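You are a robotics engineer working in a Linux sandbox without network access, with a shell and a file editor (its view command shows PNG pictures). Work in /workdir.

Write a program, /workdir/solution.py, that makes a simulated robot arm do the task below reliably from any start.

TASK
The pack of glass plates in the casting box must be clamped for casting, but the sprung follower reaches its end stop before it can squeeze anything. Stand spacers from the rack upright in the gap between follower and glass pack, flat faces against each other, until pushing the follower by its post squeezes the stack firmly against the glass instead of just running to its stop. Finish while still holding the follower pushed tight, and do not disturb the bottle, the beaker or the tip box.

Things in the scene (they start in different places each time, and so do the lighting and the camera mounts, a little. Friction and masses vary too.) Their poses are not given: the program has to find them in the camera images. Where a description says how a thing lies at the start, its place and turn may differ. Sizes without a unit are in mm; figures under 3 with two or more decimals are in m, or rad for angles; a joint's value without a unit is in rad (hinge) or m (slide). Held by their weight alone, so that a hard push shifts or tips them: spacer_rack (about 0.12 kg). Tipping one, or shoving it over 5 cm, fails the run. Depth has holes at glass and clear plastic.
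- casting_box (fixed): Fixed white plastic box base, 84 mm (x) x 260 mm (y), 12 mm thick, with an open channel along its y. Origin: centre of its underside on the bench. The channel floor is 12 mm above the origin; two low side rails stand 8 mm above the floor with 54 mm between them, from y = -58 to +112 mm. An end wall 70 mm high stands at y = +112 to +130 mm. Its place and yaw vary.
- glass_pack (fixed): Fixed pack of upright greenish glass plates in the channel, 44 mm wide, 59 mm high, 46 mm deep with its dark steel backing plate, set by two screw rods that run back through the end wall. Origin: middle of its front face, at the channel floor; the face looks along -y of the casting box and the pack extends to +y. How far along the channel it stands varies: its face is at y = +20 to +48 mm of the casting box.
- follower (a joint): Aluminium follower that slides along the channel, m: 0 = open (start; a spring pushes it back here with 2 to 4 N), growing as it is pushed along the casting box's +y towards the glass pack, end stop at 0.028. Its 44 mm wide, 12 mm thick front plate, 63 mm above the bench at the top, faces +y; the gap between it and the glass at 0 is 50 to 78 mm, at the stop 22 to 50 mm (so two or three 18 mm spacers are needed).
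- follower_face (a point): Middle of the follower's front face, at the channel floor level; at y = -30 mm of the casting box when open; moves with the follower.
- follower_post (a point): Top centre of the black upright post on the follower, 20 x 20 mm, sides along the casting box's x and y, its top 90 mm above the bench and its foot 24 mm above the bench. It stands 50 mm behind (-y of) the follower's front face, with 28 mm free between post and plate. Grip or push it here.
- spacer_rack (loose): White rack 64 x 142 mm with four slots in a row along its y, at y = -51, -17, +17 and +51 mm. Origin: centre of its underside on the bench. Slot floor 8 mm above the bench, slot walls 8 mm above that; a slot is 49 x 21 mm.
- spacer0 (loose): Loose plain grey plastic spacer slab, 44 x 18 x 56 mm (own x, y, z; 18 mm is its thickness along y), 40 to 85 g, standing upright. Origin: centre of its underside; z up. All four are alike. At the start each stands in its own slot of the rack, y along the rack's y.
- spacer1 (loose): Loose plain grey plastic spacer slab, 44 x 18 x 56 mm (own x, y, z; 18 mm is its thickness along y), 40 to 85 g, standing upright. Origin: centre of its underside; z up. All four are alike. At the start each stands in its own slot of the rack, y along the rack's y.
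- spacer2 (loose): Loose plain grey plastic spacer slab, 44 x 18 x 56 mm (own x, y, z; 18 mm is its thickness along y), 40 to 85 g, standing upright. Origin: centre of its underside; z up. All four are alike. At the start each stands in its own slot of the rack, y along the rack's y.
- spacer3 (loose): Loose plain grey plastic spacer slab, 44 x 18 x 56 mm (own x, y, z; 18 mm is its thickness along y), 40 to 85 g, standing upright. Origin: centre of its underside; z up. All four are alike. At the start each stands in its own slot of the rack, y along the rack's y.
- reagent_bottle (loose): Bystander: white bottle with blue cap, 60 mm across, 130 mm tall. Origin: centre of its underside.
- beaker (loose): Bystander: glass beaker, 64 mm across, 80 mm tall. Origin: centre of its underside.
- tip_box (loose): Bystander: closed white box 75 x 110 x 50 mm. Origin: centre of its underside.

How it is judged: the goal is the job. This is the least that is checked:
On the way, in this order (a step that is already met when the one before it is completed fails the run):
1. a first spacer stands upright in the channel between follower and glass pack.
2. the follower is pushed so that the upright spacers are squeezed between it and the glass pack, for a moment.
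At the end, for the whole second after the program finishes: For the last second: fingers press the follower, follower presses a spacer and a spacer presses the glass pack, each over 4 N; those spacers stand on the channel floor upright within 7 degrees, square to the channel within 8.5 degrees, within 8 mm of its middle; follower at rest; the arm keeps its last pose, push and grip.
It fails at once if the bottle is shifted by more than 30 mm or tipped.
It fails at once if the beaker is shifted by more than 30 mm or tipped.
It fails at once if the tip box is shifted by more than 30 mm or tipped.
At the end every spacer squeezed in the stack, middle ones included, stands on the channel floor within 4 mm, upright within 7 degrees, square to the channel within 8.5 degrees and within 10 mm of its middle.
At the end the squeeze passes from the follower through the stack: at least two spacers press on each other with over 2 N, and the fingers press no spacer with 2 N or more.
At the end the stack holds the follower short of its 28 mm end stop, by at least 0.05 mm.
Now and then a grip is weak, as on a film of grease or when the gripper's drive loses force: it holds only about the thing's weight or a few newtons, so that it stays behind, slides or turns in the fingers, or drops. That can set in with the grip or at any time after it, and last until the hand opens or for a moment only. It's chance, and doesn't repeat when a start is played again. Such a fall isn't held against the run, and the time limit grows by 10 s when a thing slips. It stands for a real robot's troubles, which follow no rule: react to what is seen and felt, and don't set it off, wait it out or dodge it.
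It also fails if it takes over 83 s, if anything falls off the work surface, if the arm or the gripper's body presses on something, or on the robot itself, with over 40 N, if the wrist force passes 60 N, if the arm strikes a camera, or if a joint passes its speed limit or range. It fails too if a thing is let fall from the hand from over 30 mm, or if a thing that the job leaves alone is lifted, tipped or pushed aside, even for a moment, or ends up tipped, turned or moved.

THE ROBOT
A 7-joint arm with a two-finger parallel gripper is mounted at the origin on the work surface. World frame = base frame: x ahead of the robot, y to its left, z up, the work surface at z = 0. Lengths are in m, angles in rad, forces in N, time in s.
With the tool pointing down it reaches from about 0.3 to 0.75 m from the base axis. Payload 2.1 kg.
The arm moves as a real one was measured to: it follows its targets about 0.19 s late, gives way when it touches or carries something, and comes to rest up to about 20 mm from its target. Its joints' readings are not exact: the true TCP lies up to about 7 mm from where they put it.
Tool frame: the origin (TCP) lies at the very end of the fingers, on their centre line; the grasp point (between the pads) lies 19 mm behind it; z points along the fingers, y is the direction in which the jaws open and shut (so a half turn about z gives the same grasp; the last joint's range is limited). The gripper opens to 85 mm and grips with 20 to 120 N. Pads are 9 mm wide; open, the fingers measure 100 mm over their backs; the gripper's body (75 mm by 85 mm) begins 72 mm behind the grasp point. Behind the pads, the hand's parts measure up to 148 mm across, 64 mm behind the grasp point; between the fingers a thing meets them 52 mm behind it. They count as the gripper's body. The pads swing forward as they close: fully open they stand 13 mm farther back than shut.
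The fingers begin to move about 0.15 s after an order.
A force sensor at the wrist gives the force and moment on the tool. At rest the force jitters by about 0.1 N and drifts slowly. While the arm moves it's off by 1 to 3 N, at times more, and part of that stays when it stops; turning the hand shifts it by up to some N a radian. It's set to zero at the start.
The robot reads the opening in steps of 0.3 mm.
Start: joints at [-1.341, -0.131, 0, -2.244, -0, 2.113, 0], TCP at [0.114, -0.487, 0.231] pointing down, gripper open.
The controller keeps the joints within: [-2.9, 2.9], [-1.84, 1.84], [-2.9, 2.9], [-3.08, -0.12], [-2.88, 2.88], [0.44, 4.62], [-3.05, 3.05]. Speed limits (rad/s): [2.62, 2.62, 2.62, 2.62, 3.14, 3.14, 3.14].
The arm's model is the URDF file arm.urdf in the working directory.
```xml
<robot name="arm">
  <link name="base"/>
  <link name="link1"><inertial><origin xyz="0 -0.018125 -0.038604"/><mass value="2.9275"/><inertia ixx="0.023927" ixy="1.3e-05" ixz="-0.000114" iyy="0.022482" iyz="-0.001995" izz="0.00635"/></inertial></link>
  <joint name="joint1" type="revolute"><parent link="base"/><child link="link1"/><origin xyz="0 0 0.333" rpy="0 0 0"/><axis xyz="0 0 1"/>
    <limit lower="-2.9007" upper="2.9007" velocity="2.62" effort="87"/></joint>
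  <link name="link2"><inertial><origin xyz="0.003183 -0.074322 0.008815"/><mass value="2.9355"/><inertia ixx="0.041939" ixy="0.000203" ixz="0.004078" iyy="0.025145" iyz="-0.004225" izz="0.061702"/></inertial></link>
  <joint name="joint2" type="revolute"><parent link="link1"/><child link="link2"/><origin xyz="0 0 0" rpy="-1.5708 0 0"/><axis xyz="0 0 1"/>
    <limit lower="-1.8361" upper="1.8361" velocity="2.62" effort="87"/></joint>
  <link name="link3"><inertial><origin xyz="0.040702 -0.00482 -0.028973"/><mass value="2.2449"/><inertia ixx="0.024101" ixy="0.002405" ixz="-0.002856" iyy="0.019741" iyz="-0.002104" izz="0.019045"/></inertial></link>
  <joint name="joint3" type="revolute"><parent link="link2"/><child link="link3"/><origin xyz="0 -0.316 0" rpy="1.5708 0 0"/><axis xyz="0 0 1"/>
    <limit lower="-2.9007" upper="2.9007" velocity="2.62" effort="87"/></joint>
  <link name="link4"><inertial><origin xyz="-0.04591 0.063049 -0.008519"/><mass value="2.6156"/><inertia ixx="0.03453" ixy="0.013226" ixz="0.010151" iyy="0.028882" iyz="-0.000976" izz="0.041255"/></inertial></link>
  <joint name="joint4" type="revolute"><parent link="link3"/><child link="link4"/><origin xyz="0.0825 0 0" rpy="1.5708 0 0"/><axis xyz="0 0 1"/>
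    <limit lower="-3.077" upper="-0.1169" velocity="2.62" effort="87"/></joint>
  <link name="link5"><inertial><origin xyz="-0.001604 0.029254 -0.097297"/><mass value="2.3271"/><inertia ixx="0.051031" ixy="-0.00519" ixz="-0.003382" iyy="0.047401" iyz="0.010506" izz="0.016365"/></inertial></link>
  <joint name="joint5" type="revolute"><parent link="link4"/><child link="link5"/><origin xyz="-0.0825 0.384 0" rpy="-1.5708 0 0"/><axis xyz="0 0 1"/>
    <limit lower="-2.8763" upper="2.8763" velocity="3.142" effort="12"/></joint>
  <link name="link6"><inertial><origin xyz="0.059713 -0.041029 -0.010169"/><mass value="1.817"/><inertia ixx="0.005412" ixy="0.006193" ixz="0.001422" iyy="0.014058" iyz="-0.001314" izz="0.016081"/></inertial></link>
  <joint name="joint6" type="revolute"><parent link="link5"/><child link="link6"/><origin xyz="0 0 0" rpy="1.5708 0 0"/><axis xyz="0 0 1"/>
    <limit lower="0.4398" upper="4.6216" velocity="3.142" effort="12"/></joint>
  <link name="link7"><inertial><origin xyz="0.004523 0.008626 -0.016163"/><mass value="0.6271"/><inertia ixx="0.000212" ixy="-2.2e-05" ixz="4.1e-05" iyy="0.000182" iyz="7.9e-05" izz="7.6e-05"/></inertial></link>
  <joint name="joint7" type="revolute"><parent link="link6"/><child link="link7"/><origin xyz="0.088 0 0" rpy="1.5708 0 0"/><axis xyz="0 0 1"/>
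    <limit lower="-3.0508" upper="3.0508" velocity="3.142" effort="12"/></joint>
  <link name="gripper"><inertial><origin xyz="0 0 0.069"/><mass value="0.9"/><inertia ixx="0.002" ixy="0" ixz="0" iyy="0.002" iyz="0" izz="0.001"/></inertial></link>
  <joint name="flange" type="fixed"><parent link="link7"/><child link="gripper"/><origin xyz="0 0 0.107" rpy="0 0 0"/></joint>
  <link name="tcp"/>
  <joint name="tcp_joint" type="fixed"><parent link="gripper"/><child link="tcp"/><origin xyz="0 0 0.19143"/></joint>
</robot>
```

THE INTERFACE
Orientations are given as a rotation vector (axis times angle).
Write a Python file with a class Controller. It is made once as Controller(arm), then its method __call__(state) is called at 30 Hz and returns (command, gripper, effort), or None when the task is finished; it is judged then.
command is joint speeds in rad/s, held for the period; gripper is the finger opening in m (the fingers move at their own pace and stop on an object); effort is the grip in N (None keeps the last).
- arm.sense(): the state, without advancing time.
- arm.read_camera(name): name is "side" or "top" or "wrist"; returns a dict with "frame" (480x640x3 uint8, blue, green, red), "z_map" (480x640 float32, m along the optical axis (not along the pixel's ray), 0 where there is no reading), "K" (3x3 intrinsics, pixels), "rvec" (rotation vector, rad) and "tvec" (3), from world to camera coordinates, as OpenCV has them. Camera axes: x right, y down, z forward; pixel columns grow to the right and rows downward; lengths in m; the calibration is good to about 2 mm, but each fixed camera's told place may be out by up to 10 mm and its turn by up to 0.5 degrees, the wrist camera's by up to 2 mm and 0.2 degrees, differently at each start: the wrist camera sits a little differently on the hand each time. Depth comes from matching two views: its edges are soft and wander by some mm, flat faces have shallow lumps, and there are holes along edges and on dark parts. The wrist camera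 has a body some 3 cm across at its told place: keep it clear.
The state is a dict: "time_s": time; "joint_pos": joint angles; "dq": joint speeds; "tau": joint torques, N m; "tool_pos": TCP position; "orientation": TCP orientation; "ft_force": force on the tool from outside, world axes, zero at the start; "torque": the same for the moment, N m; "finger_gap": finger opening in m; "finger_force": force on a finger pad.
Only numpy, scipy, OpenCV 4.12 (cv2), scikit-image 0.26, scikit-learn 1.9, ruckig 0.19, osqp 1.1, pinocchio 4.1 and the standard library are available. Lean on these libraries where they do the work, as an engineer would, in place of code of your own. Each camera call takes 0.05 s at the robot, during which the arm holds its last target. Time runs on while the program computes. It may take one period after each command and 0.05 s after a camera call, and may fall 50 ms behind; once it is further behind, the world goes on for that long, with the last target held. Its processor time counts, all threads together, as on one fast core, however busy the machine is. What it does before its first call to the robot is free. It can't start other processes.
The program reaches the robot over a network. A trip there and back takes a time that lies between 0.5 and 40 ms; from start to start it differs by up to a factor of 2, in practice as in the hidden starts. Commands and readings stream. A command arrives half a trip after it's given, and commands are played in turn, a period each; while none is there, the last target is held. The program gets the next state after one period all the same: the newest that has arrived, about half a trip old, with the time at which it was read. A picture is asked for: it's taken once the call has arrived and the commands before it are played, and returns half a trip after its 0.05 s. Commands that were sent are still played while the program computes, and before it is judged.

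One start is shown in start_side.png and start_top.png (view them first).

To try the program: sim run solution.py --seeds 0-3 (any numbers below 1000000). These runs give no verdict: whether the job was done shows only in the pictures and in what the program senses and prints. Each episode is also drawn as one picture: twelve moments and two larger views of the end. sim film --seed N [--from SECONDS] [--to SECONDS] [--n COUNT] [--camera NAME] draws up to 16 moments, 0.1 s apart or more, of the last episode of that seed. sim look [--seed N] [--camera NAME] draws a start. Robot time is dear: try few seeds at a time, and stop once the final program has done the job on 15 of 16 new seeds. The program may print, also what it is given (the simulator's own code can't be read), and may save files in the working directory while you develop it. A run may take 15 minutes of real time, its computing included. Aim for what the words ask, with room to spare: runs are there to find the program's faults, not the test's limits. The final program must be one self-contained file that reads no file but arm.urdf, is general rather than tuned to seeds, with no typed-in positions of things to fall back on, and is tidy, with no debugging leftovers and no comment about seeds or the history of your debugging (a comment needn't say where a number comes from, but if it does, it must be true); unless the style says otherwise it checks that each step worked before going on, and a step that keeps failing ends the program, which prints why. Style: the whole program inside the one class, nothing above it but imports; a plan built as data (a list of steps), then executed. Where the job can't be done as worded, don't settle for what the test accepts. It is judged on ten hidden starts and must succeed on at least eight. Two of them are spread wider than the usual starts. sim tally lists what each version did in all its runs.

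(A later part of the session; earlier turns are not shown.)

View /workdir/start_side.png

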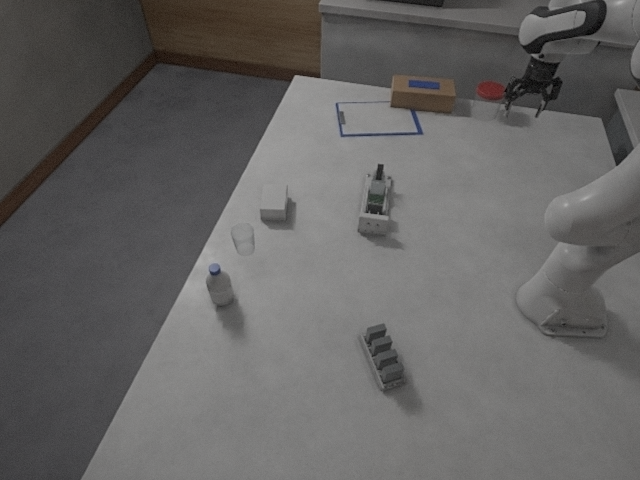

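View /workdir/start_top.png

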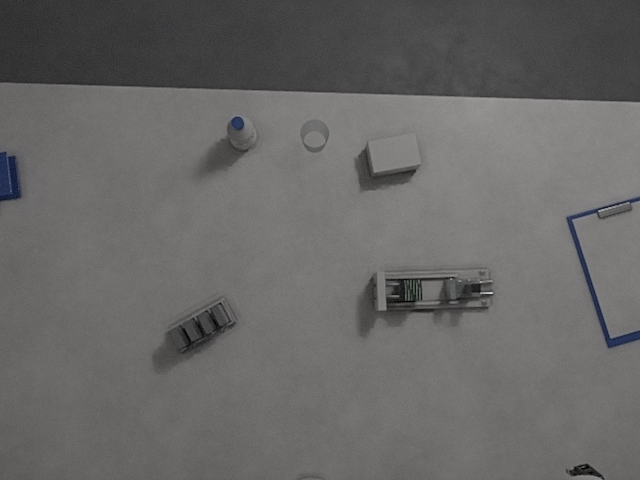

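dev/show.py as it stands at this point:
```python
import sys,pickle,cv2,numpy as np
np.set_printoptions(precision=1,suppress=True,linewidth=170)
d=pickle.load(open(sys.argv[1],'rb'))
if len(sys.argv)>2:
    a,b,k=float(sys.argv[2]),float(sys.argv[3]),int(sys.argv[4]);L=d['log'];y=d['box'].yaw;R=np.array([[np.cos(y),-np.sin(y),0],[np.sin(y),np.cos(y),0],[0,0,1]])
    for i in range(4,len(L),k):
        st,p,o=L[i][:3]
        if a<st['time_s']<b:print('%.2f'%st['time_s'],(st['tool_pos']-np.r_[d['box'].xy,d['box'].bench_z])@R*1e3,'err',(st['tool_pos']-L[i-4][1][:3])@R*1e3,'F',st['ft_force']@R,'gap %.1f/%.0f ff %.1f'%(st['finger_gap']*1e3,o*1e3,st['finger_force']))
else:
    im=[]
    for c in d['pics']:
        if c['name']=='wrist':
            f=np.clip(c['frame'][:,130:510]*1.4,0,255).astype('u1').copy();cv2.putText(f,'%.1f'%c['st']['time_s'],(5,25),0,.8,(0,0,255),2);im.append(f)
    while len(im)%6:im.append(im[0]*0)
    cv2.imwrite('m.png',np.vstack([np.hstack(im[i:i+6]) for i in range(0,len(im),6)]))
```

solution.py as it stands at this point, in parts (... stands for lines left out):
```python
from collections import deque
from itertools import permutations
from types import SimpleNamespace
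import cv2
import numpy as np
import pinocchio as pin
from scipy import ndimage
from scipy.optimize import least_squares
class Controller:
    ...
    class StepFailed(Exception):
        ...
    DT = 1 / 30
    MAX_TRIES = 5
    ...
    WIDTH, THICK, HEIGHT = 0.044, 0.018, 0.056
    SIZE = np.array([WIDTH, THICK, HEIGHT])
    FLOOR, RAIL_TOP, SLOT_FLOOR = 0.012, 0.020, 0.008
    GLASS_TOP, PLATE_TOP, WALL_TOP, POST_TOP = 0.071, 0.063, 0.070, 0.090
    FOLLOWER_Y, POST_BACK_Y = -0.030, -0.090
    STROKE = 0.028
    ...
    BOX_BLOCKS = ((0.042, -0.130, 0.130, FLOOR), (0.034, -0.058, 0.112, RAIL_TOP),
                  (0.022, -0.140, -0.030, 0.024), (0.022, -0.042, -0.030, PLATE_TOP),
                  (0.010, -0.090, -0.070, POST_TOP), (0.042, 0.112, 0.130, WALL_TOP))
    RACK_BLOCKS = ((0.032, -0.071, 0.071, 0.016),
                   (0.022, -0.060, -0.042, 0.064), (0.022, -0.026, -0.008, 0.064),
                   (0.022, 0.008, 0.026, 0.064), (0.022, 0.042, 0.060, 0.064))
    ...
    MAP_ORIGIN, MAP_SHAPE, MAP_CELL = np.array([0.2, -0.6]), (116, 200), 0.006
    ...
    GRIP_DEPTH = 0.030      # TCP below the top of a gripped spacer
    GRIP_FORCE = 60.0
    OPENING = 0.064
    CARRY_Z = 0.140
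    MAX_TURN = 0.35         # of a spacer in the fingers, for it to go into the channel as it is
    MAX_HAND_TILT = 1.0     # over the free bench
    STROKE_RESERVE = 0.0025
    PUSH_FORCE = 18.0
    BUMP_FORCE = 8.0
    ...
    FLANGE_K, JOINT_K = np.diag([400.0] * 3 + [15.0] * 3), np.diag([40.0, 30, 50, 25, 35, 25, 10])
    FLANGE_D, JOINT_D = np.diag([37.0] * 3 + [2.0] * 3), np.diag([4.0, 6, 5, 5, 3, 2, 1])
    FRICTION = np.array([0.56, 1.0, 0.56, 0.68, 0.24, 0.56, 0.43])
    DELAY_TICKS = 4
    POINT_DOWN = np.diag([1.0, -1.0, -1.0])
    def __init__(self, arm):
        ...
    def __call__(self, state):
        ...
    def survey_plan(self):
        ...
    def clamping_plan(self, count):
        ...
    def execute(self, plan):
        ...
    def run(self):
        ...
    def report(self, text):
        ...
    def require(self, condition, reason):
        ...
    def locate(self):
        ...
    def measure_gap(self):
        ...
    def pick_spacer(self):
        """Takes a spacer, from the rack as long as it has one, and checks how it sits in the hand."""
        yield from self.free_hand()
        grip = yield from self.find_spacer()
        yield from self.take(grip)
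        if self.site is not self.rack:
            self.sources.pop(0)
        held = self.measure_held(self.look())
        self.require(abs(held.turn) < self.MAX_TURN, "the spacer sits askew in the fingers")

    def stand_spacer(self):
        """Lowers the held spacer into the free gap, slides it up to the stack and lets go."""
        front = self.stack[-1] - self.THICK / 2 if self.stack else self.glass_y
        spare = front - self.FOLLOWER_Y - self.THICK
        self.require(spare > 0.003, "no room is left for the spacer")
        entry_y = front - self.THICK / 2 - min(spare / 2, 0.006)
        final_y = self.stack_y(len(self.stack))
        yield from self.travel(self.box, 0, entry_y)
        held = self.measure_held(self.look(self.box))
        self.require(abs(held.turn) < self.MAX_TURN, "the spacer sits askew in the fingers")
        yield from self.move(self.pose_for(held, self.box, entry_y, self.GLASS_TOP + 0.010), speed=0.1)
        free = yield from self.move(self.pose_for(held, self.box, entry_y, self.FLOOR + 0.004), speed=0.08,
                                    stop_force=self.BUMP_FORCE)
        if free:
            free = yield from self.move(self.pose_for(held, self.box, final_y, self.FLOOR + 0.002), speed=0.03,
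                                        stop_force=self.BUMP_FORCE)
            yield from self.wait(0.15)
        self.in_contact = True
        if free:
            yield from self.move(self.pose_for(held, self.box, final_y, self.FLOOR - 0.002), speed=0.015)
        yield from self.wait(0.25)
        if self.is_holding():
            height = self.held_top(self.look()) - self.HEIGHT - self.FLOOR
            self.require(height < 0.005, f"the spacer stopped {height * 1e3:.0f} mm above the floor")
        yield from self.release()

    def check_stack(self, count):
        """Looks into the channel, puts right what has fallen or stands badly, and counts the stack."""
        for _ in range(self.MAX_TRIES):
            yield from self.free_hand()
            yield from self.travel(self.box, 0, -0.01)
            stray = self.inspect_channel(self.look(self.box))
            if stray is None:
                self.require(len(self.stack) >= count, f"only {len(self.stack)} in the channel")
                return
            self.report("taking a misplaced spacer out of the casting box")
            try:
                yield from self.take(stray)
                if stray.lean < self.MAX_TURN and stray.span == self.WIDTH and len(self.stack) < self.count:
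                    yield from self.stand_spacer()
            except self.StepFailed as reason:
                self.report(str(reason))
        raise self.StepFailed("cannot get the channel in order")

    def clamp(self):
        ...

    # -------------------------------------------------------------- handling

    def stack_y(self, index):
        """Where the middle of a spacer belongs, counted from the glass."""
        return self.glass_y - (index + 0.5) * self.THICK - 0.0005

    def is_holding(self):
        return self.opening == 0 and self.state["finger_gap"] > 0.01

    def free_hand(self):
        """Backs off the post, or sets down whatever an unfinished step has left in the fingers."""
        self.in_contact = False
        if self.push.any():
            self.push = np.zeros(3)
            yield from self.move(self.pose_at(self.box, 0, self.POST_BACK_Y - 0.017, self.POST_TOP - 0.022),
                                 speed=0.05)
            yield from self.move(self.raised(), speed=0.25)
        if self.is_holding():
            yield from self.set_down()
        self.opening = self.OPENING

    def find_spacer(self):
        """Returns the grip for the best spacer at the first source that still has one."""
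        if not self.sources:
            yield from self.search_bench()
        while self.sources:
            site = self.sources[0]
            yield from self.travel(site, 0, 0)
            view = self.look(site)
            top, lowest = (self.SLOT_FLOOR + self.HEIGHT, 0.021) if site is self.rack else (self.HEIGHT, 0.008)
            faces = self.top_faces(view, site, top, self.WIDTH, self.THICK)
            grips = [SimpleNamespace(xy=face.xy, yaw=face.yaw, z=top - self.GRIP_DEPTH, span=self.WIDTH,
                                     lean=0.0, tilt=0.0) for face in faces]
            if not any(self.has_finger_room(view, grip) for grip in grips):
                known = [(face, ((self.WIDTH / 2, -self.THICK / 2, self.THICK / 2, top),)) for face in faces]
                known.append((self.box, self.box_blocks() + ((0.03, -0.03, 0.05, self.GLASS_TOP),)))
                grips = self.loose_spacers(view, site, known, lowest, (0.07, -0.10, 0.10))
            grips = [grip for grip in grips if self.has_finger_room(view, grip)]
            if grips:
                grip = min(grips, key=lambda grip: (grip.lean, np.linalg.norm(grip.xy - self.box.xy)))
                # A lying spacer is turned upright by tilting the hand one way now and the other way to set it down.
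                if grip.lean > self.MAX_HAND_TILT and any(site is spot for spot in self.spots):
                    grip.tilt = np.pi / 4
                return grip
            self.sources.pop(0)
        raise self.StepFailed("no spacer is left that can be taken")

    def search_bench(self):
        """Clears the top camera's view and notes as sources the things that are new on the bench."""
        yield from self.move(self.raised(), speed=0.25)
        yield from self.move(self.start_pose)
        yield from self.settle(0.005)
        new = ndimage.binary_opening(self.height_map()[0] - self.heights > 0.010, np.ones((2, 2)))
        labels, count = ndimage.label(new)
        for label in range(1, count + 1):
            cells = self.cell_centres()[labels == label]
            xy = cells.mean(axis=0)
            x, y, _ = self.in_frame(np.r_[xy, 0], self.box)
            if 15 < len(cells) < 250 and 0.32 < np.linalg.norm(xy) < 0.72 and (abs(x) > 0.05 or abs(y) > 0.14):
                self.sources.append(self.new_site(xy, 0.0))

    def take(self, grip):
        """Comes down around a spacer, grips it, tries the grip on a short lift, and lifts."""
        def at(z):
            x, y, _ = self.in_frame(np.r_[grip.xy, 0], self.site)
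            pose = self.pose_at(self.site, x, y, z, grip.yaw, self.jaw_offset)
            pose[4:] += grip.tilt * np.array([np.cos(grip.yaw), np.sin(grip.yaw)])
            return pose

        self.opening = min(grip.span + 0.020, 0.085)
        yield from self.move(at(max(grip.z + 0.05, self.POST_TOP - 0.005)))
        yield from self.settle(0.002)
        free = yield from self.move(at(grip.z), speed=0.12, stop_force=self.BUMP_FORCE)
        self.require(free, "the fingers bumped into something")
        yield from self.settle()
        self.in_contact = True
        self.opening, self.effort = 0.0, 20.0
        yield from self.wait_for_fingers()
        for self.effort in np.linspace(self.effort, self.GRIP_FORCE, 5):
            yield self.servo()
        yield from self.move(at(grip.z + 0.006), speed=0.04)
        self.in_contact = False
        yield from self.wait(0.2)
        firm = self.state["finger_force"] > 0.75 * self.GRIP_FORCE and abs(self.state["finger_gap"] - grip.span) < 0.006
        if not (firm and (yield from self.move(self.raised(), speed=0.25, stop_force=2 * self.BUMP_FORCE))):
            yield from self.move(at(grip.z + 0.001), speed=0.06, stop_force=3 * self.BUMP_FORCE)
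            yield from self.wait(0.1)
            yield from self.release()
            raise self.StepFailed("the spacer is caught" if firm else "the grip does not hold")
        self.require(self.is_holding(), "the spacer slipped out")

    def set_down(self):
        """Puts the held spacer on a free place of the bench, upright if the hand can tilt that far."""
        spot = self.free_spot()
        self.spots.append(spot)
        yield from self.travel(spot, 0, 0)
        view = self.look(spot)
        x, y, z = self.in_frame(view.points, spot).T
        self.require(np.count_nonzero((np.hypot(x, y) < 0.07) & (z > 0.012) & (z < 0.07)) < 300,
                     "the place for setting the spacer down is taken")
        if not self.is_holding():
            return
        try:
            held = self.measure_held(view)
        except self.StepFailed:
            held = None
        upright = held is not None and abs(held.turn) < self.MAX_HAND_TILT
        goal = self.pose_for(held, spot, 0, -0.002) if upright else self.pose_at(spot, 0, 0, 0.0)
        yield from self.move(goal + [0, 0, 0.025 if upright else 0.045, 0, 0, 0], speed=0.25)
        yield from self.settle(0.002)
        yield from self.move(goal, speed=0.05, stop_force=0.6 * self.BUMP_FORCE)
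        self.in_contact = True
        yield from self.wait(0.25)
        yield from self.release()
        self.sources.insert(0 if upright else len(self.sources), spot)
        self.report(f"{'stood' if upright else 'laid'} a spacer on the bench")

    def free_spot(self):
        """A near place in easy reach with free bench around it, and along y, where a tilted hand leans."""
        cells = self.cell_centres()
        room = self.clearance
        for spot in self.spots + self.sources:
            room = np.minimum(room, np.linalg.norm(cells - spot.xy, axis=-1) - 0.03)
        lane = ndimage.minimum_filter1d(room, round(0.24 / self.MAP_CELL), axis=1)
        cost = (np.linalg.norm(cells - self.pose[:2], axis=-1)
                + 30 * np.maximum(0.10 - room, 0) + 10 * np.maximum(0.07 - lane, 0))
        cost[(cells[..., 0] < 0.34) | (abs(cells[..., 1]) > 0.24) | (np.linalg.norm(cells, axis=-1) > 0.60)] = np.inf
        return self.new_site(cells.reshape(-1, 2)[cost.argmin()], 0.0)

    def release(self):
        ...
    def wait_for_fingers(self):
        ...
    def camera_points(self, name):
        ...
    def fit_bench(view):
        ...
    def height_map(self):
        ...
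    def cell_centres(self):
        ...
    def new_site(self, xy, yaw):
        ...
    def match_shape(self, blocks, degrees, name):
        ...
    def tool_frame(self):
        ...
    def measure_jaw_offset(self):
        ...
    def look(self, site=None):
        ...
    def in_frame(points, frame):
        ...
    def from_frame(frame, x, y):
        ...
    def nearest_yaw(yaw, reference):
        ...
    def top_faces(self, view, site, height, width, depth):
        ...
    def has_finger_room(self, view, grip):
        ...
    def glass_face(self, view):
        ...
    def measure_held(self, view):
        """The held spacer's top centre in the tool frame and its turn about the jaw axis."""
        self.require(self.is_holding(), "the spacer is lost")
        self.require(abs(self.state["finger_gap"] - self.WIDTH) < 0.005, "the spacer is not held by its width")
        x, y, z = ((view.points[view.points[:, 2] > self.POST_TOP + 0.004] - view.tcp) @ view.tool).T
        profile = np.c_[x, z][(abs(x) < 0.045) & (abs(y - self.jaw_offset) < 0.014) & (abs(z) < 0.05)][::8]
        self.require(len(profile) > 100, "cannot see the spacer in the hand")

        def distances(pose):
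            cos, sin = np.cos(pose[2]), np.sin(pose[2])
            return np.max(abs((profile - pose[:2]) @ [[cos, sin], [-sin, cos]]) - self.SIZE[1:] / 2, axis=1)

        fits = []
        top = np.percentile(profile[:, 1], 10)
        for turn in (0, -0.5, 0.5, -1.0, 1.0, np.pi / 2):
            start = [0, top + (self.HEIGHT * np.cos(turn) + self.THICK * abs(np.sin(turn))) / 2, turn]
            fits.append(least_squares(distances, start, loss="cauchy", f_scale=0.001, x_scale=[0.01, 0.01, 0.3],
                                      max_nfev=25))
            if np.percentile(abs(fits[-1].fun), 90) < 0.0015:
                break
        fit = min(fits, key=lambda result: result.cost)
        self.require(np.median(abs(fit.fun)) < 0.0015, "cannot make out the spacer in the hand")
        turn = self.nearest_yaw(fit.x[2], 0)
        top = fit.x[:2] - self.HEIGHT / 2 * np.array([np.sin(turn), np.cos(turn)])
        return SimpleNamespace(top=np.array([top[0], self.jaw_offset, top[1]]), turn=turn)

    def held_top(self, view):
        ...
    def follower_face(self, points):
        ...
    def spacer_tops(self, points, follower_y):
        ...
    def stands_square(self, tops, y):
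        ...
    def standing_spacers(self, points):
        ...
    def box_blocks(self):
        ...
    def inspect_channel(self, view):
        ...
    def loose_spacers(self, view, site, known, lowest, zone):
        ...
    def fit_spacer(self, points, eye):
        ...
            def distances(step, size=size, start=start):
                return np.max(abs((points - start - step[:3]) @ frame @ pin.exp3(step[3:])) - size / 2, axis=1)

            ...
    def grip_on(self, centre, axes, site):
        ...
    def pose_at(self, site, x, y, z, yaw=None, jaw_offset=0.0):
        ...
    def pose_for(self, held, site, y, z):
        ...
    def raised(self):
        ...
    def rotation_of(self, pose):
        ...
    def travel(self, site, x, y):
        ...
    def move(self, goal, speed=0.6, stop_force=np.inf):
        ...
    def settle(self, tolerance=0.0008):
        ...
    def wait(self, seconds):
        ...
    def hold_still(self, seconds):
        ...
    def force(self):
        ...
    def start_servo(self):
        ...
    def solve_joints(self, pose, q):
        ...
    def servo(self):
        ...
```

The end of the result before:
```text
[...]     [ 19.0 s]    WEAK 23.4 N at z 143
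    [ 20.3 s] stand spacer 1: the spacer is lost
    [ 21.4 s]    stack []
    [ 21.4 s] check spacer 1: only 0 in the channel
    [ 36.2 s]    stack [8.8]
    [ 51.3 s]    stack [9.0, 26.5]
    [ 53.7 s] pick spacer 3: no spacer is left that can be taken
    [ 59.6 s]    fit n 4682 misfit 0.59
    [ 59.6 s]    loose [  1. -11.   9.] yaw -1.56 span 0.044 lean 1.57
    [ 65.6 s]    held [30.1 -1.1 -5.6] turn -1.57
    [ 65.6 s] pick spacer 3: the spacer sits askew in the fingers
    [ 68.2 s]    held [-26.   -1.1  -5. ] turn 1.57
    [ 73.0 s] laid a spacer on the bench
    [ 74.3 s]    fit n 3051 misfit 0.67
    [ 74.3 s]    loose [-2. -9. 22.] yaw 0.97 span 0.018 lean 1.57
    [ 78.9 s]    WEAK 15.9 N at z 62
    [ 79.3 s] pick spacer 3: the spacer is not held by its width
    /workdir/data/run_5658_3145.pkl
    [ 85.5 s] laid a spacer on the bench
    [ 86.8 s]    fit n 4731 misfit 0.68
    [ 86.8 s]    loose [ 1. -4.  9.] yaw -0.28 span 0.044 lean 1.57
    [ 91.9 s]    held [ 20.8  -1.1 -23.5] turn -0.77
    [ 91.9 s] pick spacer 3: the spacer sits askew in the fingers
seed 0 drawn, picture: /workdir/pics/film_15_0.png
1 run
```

```bash
cd /workdir; python3 dev/show.py data/run_5658_3145.pkl; python3 - <<'E'
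import cv2
m=cv2.imread('/workdir/m.png');cv2.imwrite('/workdir/m.png',m[-1440:])
E
python3 dev/show.py data/run_5658_3145.pkl 68 73.5 5; sim film --seed 0 --from 68 --to 80 --n 16 --camera side
```

View /workdir/m.png

View /workdir/pics/film_13_2.png

```text
68.17 [-213.   329.7  140.5] err [ 0.2 -0.8  0.7] F [ 0.6  0.4 -0.6] gap 44.3/0 ff 55.5
68.49 [-213.   329.7  140.5] err [ 0.2 -0.8  0.7] F [ 0.8  0.2 -0.5] gap 44.3/0 ff 55.5
68.66 [-213.2  329.6  135.8] err [-0.  -0.9  3.7] F [1.1 0.1 1.6] gap 44.3/0 ff 55.5
68.83 [-214.1  329.5  105.2] err [-0.9 -1.1  4.8] F [ 0.1  0.1 -0.2] gap 44.3/0 ff 55.5
68.99 [-214.3  329.8   63.3] err [-1.2 -0.7  0.6] F [ 0.3  0.6 -1.9] gap 44.3/0 ff 55.5
69.16 [-213.3  330.6   42.4] err [-0.2  0.1 -3.1] F [ 1.   0.1 -1.9] gap 44.3/0 ff 55.5
69.33 [-211.9  331.4   44.1] err [ 1.2  0.9 -0.7] F [ 0.6 -0.1 -0.6] gap 44.3/0 ff 55.5
69.49 [-211.3  331.5   46.1] err [1.9 1.  1.3] F [ 0.8  0.2 -0.9] gap 44.3/0 ff 55.5
69.66 [-212.2  330.9   45.6] err [0.9 0.4 0.8] F [ 0.9  0.2 -0.7] gap 44.3/0 ff 55.5
69.83 [-212.8  330.6   45.3] err [0.4 0.1 0.5] F [ 0.9  0.2 -0.6] gap 44.3/0 ff 55.5
69.99 [-213.2  330.4   44.6] err [ 0.  -0.1  0.7] F [ 0.8  0.4 -0.5] gap 44.3/0 ff 55.5
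70.16 [-214.2  329.8   41.7] err [-1.1 -0.7  0.8] F [ 0.9  0.6 -0.6] gap 44.3/0 ff 55.5
70.33 [-214.   330.    36.3] err [-0.8 -0.5  1. ] F [ 0.4  0.4 -0.2] gap 44.3/0 ff 55.5
70.49 [-213.7  330.3   28.6] err [-0.6 -0.3  0.6] F [ 0.7  0.9 -0.3] gap 44.3/0 ff 55.5
70.66 [-213.9  330.3   19.9] err [-0.7 -0.2  0.1] F [ 0.4  0.1 -1. ] gap 44.3/0 ff 55.5
70.83 [-214.   330.2   11.9] err [-0.9 -0.3 -0.1] F [ 0.8  0.  -0.8] gap 44.3/0 ff 55.5
70.99 [-214.1  330.1    5.6] err [-0.9 -0.5 -0.1] F [ 0.4  0.2 -1. ] gap 44.3/0 ff 55.5
71.16 [-213.   330.6    3.7] err [0.1 0.1 2. ] F [-0.5 -0.3  4. ] gap 44.3/0 ff 56.0
71.33 [-212.5  330.9    3.7] err [0.6 0.4 3.3] F [ 0.3 -0.   1.6] gap 44.3/0 ff 55.7
71.49 [-212.5  330.9    3.7] err [0.6 0.4 3.3] F [ 0.1 -0.3  2.8] gap 44.3/66 ff 55.8
71.66 [-212.7  330.8    3.3] err [0.5 0.3 2.9] F [0.7 0.2 0.4] gap 50.3/66 ff 0.0
71.83 [-213.5  330.4    0.7] err [-0.3 -0.1  0.3] F [ 0.7 -0.1 -0.1] gap 66.3/66 ff 0.0
71.99 [-213.4  330.4   -0. ] err [-0.2 -0.1 -0.5] F [ 0.9 -0.1  0.2] gap 66.3/66 ff 0.0
72.16 [-211.9  331.3    2.7] err [ 1.3  0.7 -1.9] F [ 0.5  0.1 -1.3] gap 66.3/66 ff 0.0
72.33 [-210.1  332.    21.4] err [ 3.   1.5 -4.1] F [ 1.2  0.3 -1.1] gap 66.3/66 ff 0.0
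72.49 [-209.9  331.7   58.7] err [ 3.3  1.2 -3.3] F [ 0.8 -0.3 -1. ] gap 66.3/66 ff 0.0
72.66 [-210.5  330.9  100.9] err [ 2.6  0.3 -0.6] F [-0.3  0.9  0.5] gap 66.3/66 ff 0.0
72.83 [-211.8  329.8  131. ] err [ 1.3 -0.7  1.4] F [ 0.9 -0.   1.2] gap 66.3/66 ff 0.0
72.99 [-213.2  329.   140.9] err [-0.  -1.5  1.4] F [ 0.6 -0.1  0.6] gap 66.3/64 ff 0.0
73.16 [-213.5  329.   139.1] err [-2.  -1.2 -0.7] F [-0.5  0.5 -0.4] gap 64.9/64 ff 0.0
73.33 [-194.7  327.   139.8] err [-5.3  0.5 -0. ] F [-1.3 -0.8 -0. ] gap 63.9/64 ff 0.0
73.49 [-145.9  319.4  142.1] err [-5.1  1.1  2.3] F [ 0.3 -0.4 -0.9] gap 63.9/64 ff 0.0
picture: /workdir/pics/part_0_0.png
```

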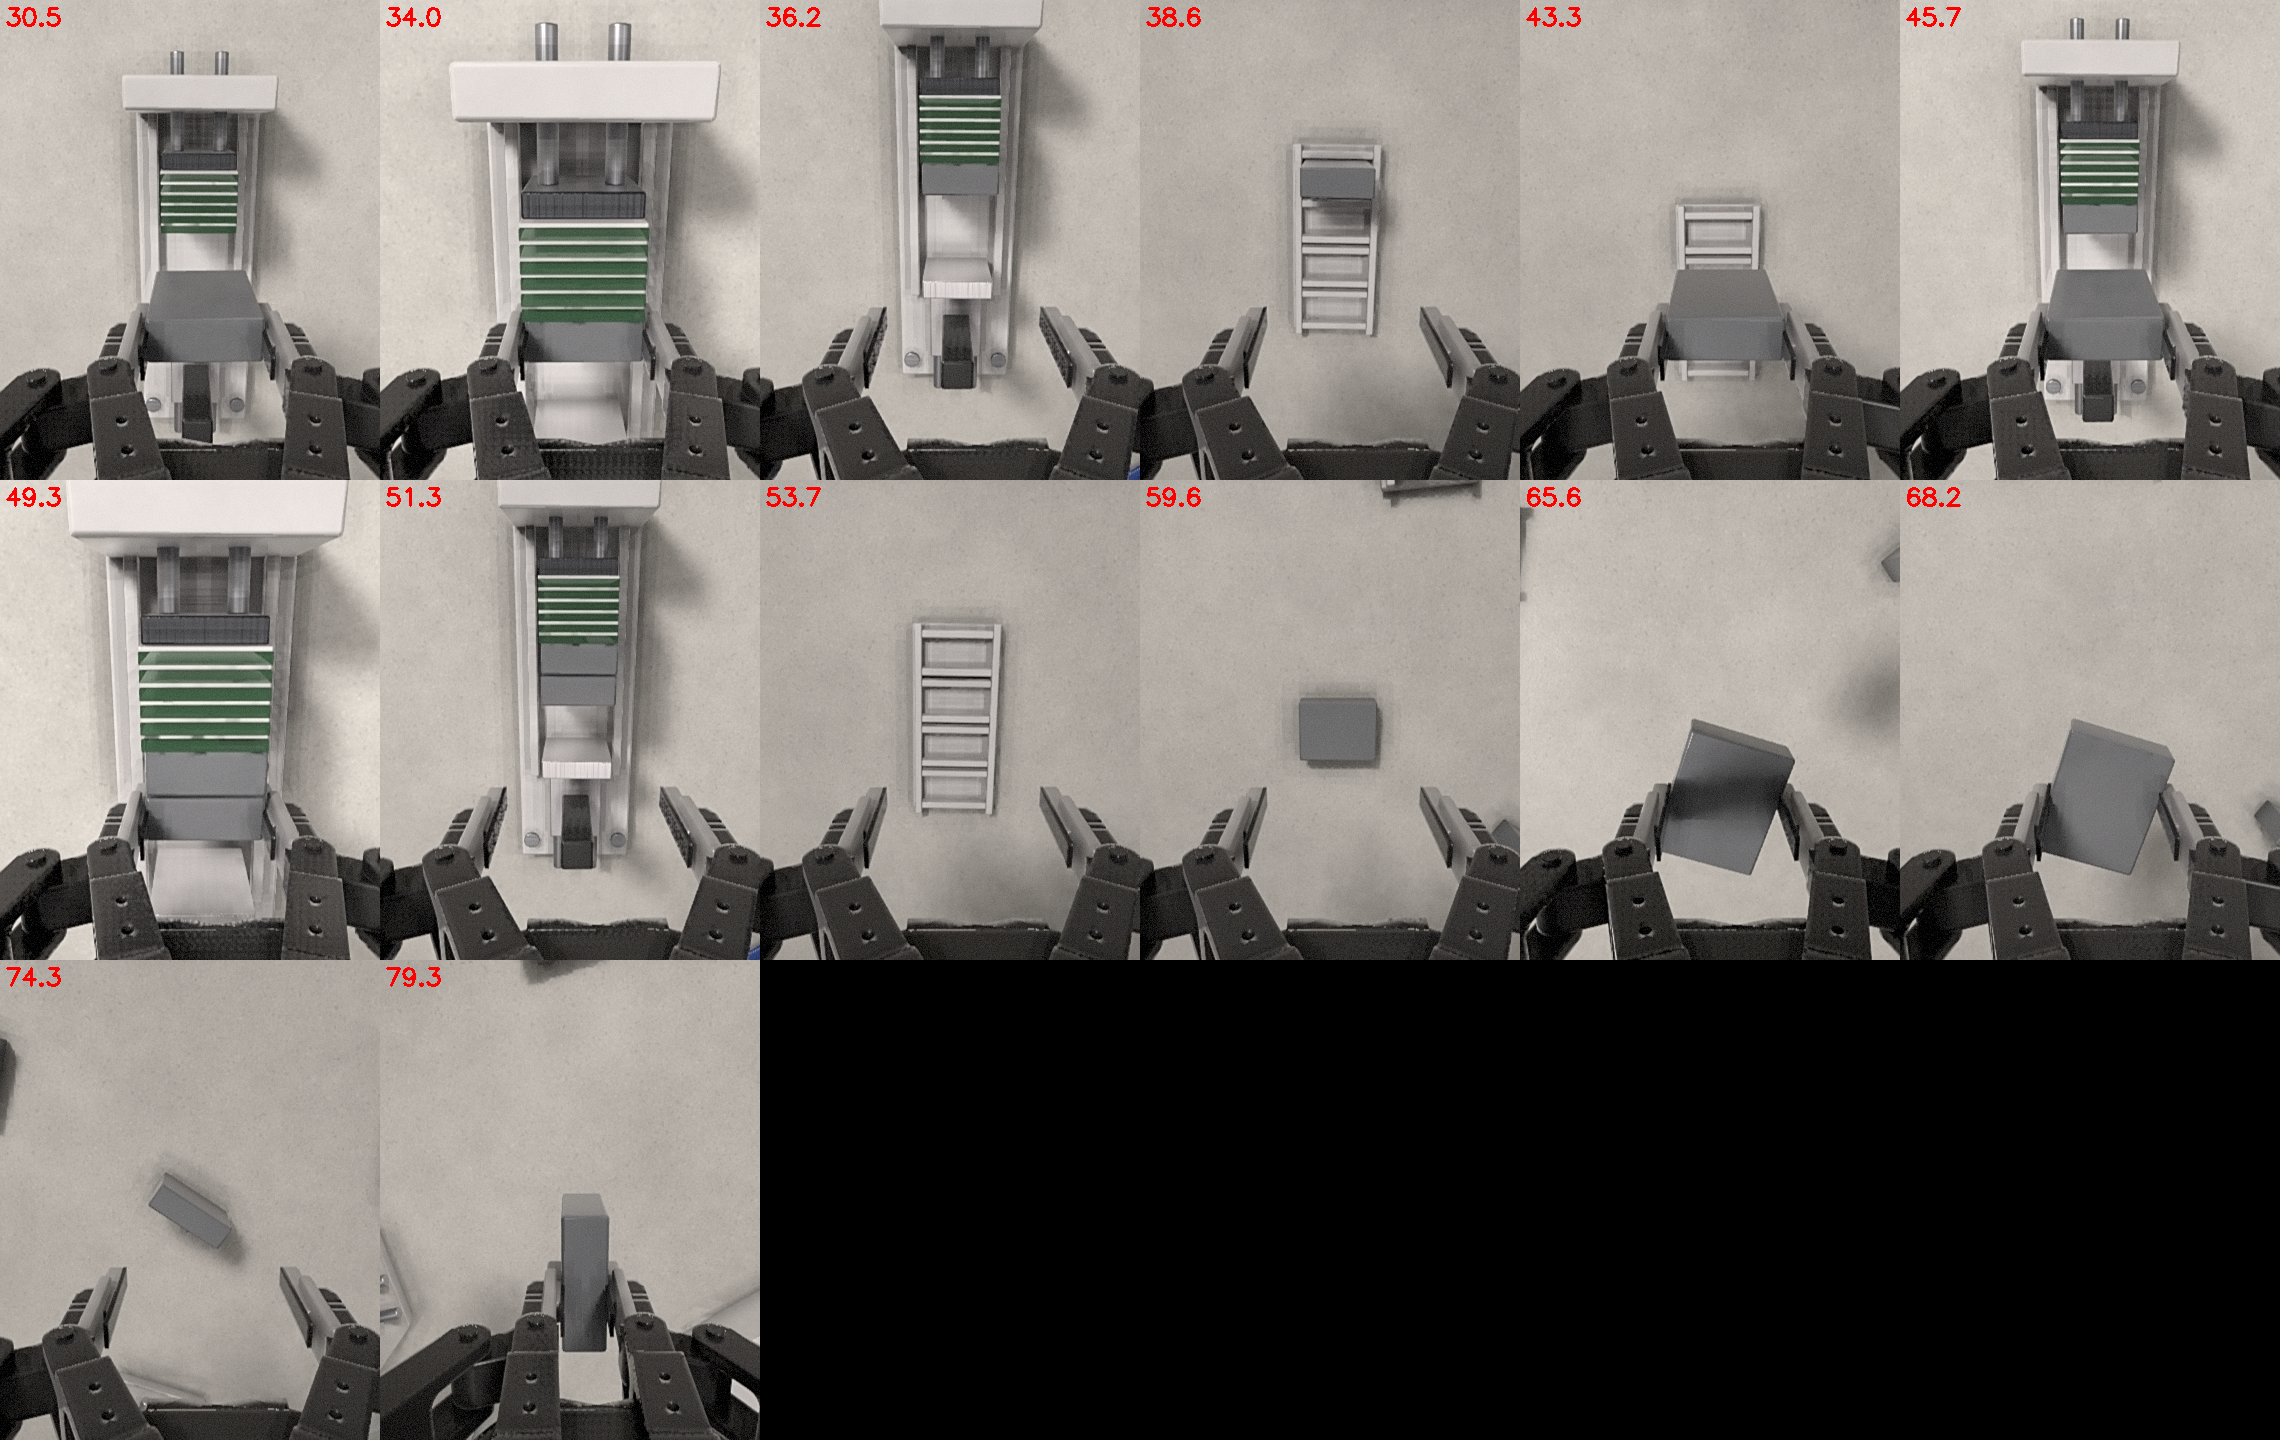

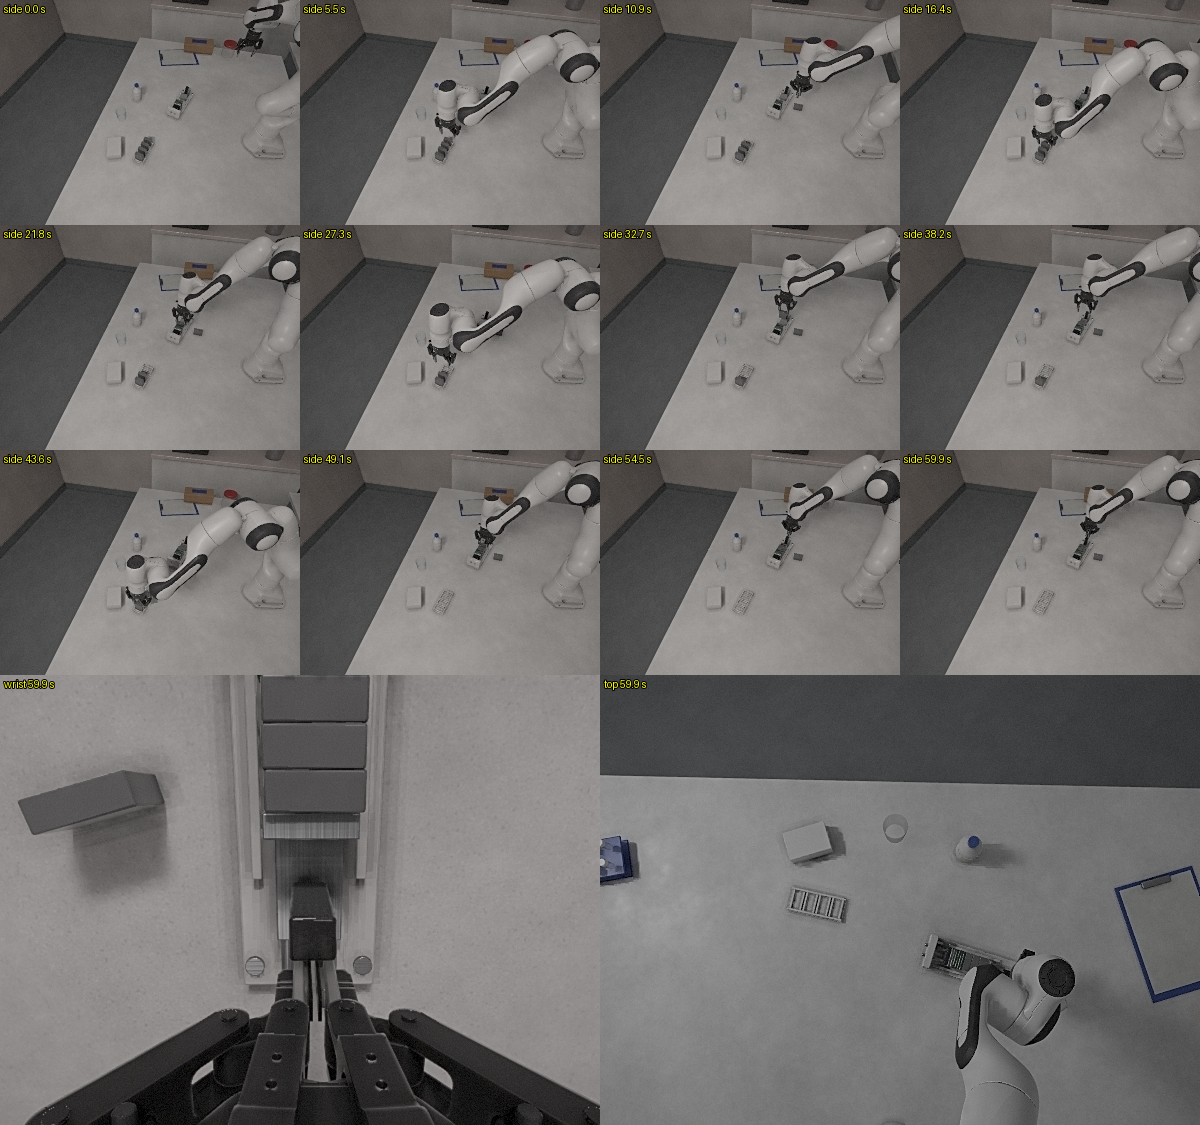

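```bash
cd /workdir; cat > dev/edit3.py <<'E'
s=open('solution.py').read()
def between(a,b,new):
    global s
    i=s.index(a);j=s.index(b,i);s=s[:i]+new+s[j:]
def rep(a,b):
    global s
    assert s.count(a)==1,(a,s.count(a));s=s.replace(a,b)
rep('''        yield from self.take(grip)
        if self.site is not self.rack:
            self.sources.pop(0)
        held = self.measure_held(self.look())
        self.require(abs(held.turn) < self.MAX_TURN, "the spacer sits askew in the fingers")
''','''        yield from self.take(grip)
        if grip.is_last:
            self.sources.pop(0)
        self.require(self.fits_channel(self.measure_held(self.look())), "the spacer must first be stood upright")
''')
rep('''        self.require(abs(held.turn) < self.MAX_TURN, "the spacer sits askew in the fingers")
''','''        self.require(self.fits_channel(held), "the spacer has turned in the fingers")
''')
rep('''    def is_holding(self):
        return self.opening == 0 and self.state["finger_gap"] > 0.01
''','''    def is_holding(self):
        return self.opening == 0 and self.state["finger_gap"] > 0.01

    def fits_channel(self, held):
        return held.span == self.WIDTH and abs(held.turn) < self.MAX_TURN
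''')
rep('''        if self.is_holding():
            yield from self.set_down()
''','''        if self.is_holding():
            yield from self.wait_for_fingers()
            yield from self.set_down()
''')
between("    def find_spacer","    def take",'''    def find_spacer(self):
        """Returns the grip for the best spacer at the first source that still has one."""
        for arm_aside in (False, True, None):
            while self.sources:
                grip = yield from self.look_for_spacer(self.sources[0])
                if grip is not None:
                    return grip
                self.sources.pop(0)
            self.require(arm_aside is not None, "no spacer is left that can be taken")
            yield from self.search_bench(arm_aside)

    def look_for_spacer(self, site):
        """Returns the grip for the most upright spacer at a site that the fingers can get at, or None."""
        yield from self.travel(site, 0, 0)
        view = self.look(site)
        top, lowest = (self.SLOT_FLOOR + self.HEIGHT, 0.021) if site is self.rack else (self.HEIGHT, 0.008)
        faces = self.top_faces(view, site, top, self.WIDTH, self.THICK)
        known = [(face, ((self.WIDTH / 2, -self.THICK / 2, self.THICK / 2, top),)) for face in faces]
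        known.append((self.box, self.box_blocks() + ((0.03, -0.03, 0.05, self.GLASS_TOP),)))
        grips = [SimpleNamespace(xy=face.xy, yaw=face.yaw, z=top - self.GRIP_DEPTH, span=self.WIDTH, lean=0.0, tilt=0.0)
                 for face in faces if abs(self.in_frame(np.r_[face.xy, 0], self.box)[:2] / [0.04, 0.13]).max() > 1]
        grips += self.loose_spacers(view, site, known, lowest, (0.07, -0.10, 0.10))
        grip = min((grip for grip in grips if self.has_finger_room(view, grip)), default=None,
                   key=lambda grip: (grip.lean, np.linalg.norm(grip.xy - self.box.xy)))
        if grip is not None:
            grip.is_last = len(grips) == 1
            # A lying spacer is turned upright by tilting the hand one way now and the other way to set it down.
            if grip.lean > self.MAX_HAND_TILT and (any(site is spot for spot in self.spots) or self.can_tilt(grip)):
                grip.tilt = np.pi / 4
        return grip

    def can_tilt(self, grip):
        """Whether the hand can lean sideways over a lying spacer: in easy reach, and over free bench."""
        lane = np.array([self.from_frame(grip, 0, -y) for y in (0.06, 0.11, 0.16)])
        room = ndimage.map_coordinates(self.clearance, ((lane - self.MAP_ORIGIN) / self.MAP_CELL).T, order=0)
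        return abs(grip.yaw) < 0.5 and room.min() > 0.07 and self.in_easy_reach(grip.xy)

    @staticmethod
    def in_easy_reach(xy):
        return (xy[..., 0] > 0.34) & (abs(xy[..., 1]) < 0.24) & (np.linalg.norm(xy, axis=-1) < 0.60)

    def search_bench(self, arm_aside):
        """Notes as sources the things of a spacer's size that the top camera newly sees on the bench."""
        if arm_aside:
            yield from self.move(self.start_pose)
            yield from self.settle(0.005)
        heights, seen = self.height_map()
        labels, count = ndimage.label(ndimage.binary_opening(seen & (heights - self.heights > 0.010), np.ones((2, 2))))
        for label in range(1, count + 1):
            cells = self.cell_centres()[labels == label]
            xy = cells.mean(axis=0)
            x, y, _ = self.in_frame(np.r_[xy, 0], self.box)
            if (15 < len(cells) < 250 and heights[labels == label].max() < 0.075
                    and 0.32 < np.linalg.norm(xy) < 0.72 and (abs(x) > 0.05 or abs(y) > 0.14)):
                self.sources.append(self.new_site(xy, 0.0))

''')
rep('''        def at(z):
            x, y, _ = self.in_frame(np.r_[grip.xy, 0], self.site)
            pose = self.pose_at(self.site, x, y, z, grip.yaw, self.jaw_offset)
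            pose[4:] += grip.tilt * np.array([np.cos(grip.yaw), np.sin(grip.yaw)])
''','''        x, y, _ = self.in_frame(np.r_[grip.xy, 0], self.site)
        yaw = self.nearest_yaw(grip.yaw, np.arctan2(grip.xy[1], grip.xy[0]) + 0.2)     # within the last joint's range

        def at(z):
            pose = self.pose_at(self.site, x, y, z, yaw, self.jaw_offset)
            pose[4:] += grip.tilt * np.array([np.cos(yaw), np.sin(yaw)])
''')
between("        spot = self.free_spot()","        try:\n            held",'''        for _ in range(self.MAX_TRIES):
            if not self.is_holding():
                return
            spot = self.free_spot()
            self.spots.append(spot)
            yield from self.travel(spot, 0, 0)
            view = self.look(spot)
            x, y, z = self.in_frame(view.points, spot).T
            if self.is_holding() and np.count_nonzero((np.hypot(x, y) < 0.07) & (z > 0.012) & (z < 0.07)) < 300:
                break
        else:
            raise self.StepFailed("cannot find a free place to set the spacer down")
''')
rep("cost[(cells[..., 0] < 0.34) | (abs(cells[..., 1]) > 0.24) | (np.linalg.norm(cells, axis=-1) > 0.60)] = np.inf","cost[~self.in_easy_reach(cells)] = np.inf")
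rep("""        self.require(abs(self.state["finger_gap"] - self.WIDTH) < 0.005, "the spacer is not held by its width")
""","""        gap = self.state["finger_gap"]
        span, depth = (self.WIDTH, self.THICK) if gap > 0.03 else (self.THICK, self.WIDTH)
        self.require(abs(gap - span) < 0.005, "the spacer is not held by its sides")
        size = np.array([depth, self.HEIGHT])
""")
rep("(abs(y - self.jaw_offset) < 0.014) & (abs(z) < 0.05)][::8]","(abs(y - self.jaw_offset) < 0.3 * span) & (abs(z) < 0.06)][::8]")
rep("- self.SIZE[1:] / 2, axis=1)","- size / 2, axis=1)")
rep("self.THICK * abs(np.sin(turn))","depth * abs(np.sin(turn))")
rep("top[1]]), turn=turn)","top[1]]), turn=turn, span=span)")
rep("The held spacer's top centre in the tool frame and its turn about the jaw axis.","The held spacer's top centre in the tool frame, its turn about the jaw axis and its span there.")
open('solution.py','w').write(s)
E
python3 dev/edit3.py
cat > dev/mk.sh <<'E'
(cat solution.py dev/wrap.py dev/inj.py; echo "EVENTS=$2") > dev/$1.py
E
sh dev/mk.sh ia "[(1,'near',.04)]"; sh dev/mk.sh ib "[(1,'lift',.085)]"; sh dev/mk.sh ic "[(1,'away',.07),(2,'away',.09)]"
sim run dev/ia.py --seeds 3-4; sim run dev/ib.py --seeds 5; sim run dev/ic.py --seeds 1
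```

```text
seed 3: ran (50.16 s, 0.38 s of it while the program computed)
  peaks (forces smoothed over 0.04 s; joint_speed as a share of its limit): {'wrist_N': 18.08, 'joint_speed': 0.65}
  printed:
    [  3.5 s] the gap is 61.1 mm: 2 spacers
    [ 11.9 s]    INJECT drop near
    [ 12.1 s]    WEAK 0.0 N at z 143
    [ 12.4 s] stand spacer 1: the spacer is not held by its sides
    [ 13.9 s]    stack []
    [ 13.9 s] check spacer 1: only 0 in the channel
    [ 28.1 s]    stack [8.6]
    [ 42.2 s]    stack [8.8, 26.3]
    [ 48.7 s] pushing with 18.0 N; the follower has gone 25.7 mm
    [ 48.7 s] clamp: done
    /workdir/data/run_5492_2806.pkl
seed 4: ran (73.33 s, 0.46 s of it while the program computed)
  peaks (forces smoothed over 0.04 s; joint_speed as a share of its limit): {'wrist_N': 18.01, 'joint_speed': 0.59}
  printed:
    [  2.2 s] the gap is 75.4 mm: 3 spacers
    [ 10.3 s]    INJECT drop near
    [ 10.5 s]    WEAK 0.0 N at z 141
    [ 10.7 s] stand spacer 1: the spacer is not held by its sides
    [ 12.1 s]    stack []
    [ 12.1 s]    fit n 5066 misfit 0.59
    [ 12.1 s]    loose [-2.  3. 21.] yaw -0.12 span 0.044 lean 1.57
    [ 12.1 s] taking a misplaced spacer out of the casting box
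    [ 18.4 s]    held [28.1 -0.6  0.2] turn -1.57
    [ 23.0 s] laid a spacer on the bench
    [ 24.1 s]    stack []
    [ 24.1 s] check spacer 1: only 0 in the channel
    [ 38.2 s]    stack [9.9]
    [ 52.0 s]    stack [9.9, 26.9]
    [ 65.5 s]    stack [9.3, 26.9, 44.6]
    [ 71.8 s] pushing with 18.0 N; the follower has gone 22.4 mm
    [ 71.8 s] clamp: done
    /workdir/data/run_4882_2672.pkl
seed 3 drawn, picture: /workdir/pics/film_17_3.png
seed 4 drawn, picture: /workdir/pics/film_17_4.png
2 run
seed 5: ran (67.88 s, 0.33 s of it while the program computed)
  peaks (forces smoothed over 0.04 s; joint_speed as a share of its limit): {'wrist_N': 18.08, 'joint_speed': 0.67}
  printed:
    [  3.0 s] the gap is 68.5 mm: 3 spacers
    [  8.9 s]    INJECT drop lift
    [  9.1 s]    WEAK 0.0 N at z 136
    [  9.2 s] pick spacer 1: the spacer is not held by its sides
    [ 10.8 s]    fit n 2863 misfit 0.61
    [ 10.8 s]    loose [95. 46. 22.] yaw -0.18 span 0.056 lean 1.57
    [ 14.0 s]    WEAK 14.0 N at z 38
    [ 15.8 s] pick spacer 1: the grip does not hold
    [ 16.2 s]    fit n 2877 misfit 0.61
    [ 16.2 s]    loose [95. 47. 22.] yaw -0.16 span 0.056 lean 1.57
    [ 19.3 s]    WEAK 10.8 N at z 38
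    [ 21.0 s] pick spacer 1: the grip does not hold
    [ 21.5 s]    fit n 2860 misfit 0.60
    [ 21.5 s]    loose [95. 46. 22.] yaw -0.18 span 0.056 lean 1.57
    [ 33.0 s]    stack [9.0]
    [ 34.9 s]    fit n 2824 misfit 0.56
    [ 34.9 s]    loose [95. 46. 22.] yaw -0.18 span 0.056 lean 1.57
    [ 47.0 s]    stack [9.2, 26.7]
    [ 48.8 s]    fit n 2816 misfit 0.59
    [ 48.8 s]    loose [95. 46. 22.] yaw -0.16 span 0.056 lean 1.57
    [ 52.6 s]    WEAK 20.1 N at z 45
    [ 60.2 s]    stack [9.3, 27.0, 44.6]
    [ 66.4 s] pushing with 18.0 N; the follower has gone 15.0 mm
    [ 66.4 s] clamp: done
    /workdir/data/run_4846_1897.pkl
seed 5 drawn, picture: /workdir/pics/film_18_5.png
1 run
seed 1: ran (73.23 s, 0.28 s of it while the program computed)
  peaks (forces smoothed over 0.04 s; joint_speed as a share of its limit): {'wrist_N': 17.75, 'joint_speed': 0.66}
  printed:
    [  3.1 s] the gap is 71.5 mm: 3 spacers
    [  9.7 s]    INJECT drop away
    [  9.9 s]    WEAK 0.2 N at z 143
    [ 10.9 s] stand spacer 1: the spacer is lost
    [ 11.7 s]    stack []
    [ 11.7 s]    fit n 3455 misfit 0.79
    [ 11.7 s]    loose [  36. -113.   34.] yaw 0.39 span 0.056 lean 1.57
    [ 11.7 s] taking a misplaced spacer out of the casting box
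    [ 15.0 s]    INJECT drop away
    [ 22.8 s] laid a spacer on the bench
    [ 23.9 s]    stack []
    [ 23.9 s] check spacer 1: only 0 in the channel
    [ 38.0 s]    stack [9.0]
    [ 51.6 s]    stack [9.2, 26.7]
    [ 65.7 s]    stack [9.3, 27.0, 44.6]
    [ 71.8 s] pushing with 18.0 N; the follower has gone 17.9 mm
    [ 71.8 s] clamp: done
    /workdir/data/run_5089_1904.pkl
seed 1 drawn, picture: /workdir/pics/film_19_1.png
1 run
```

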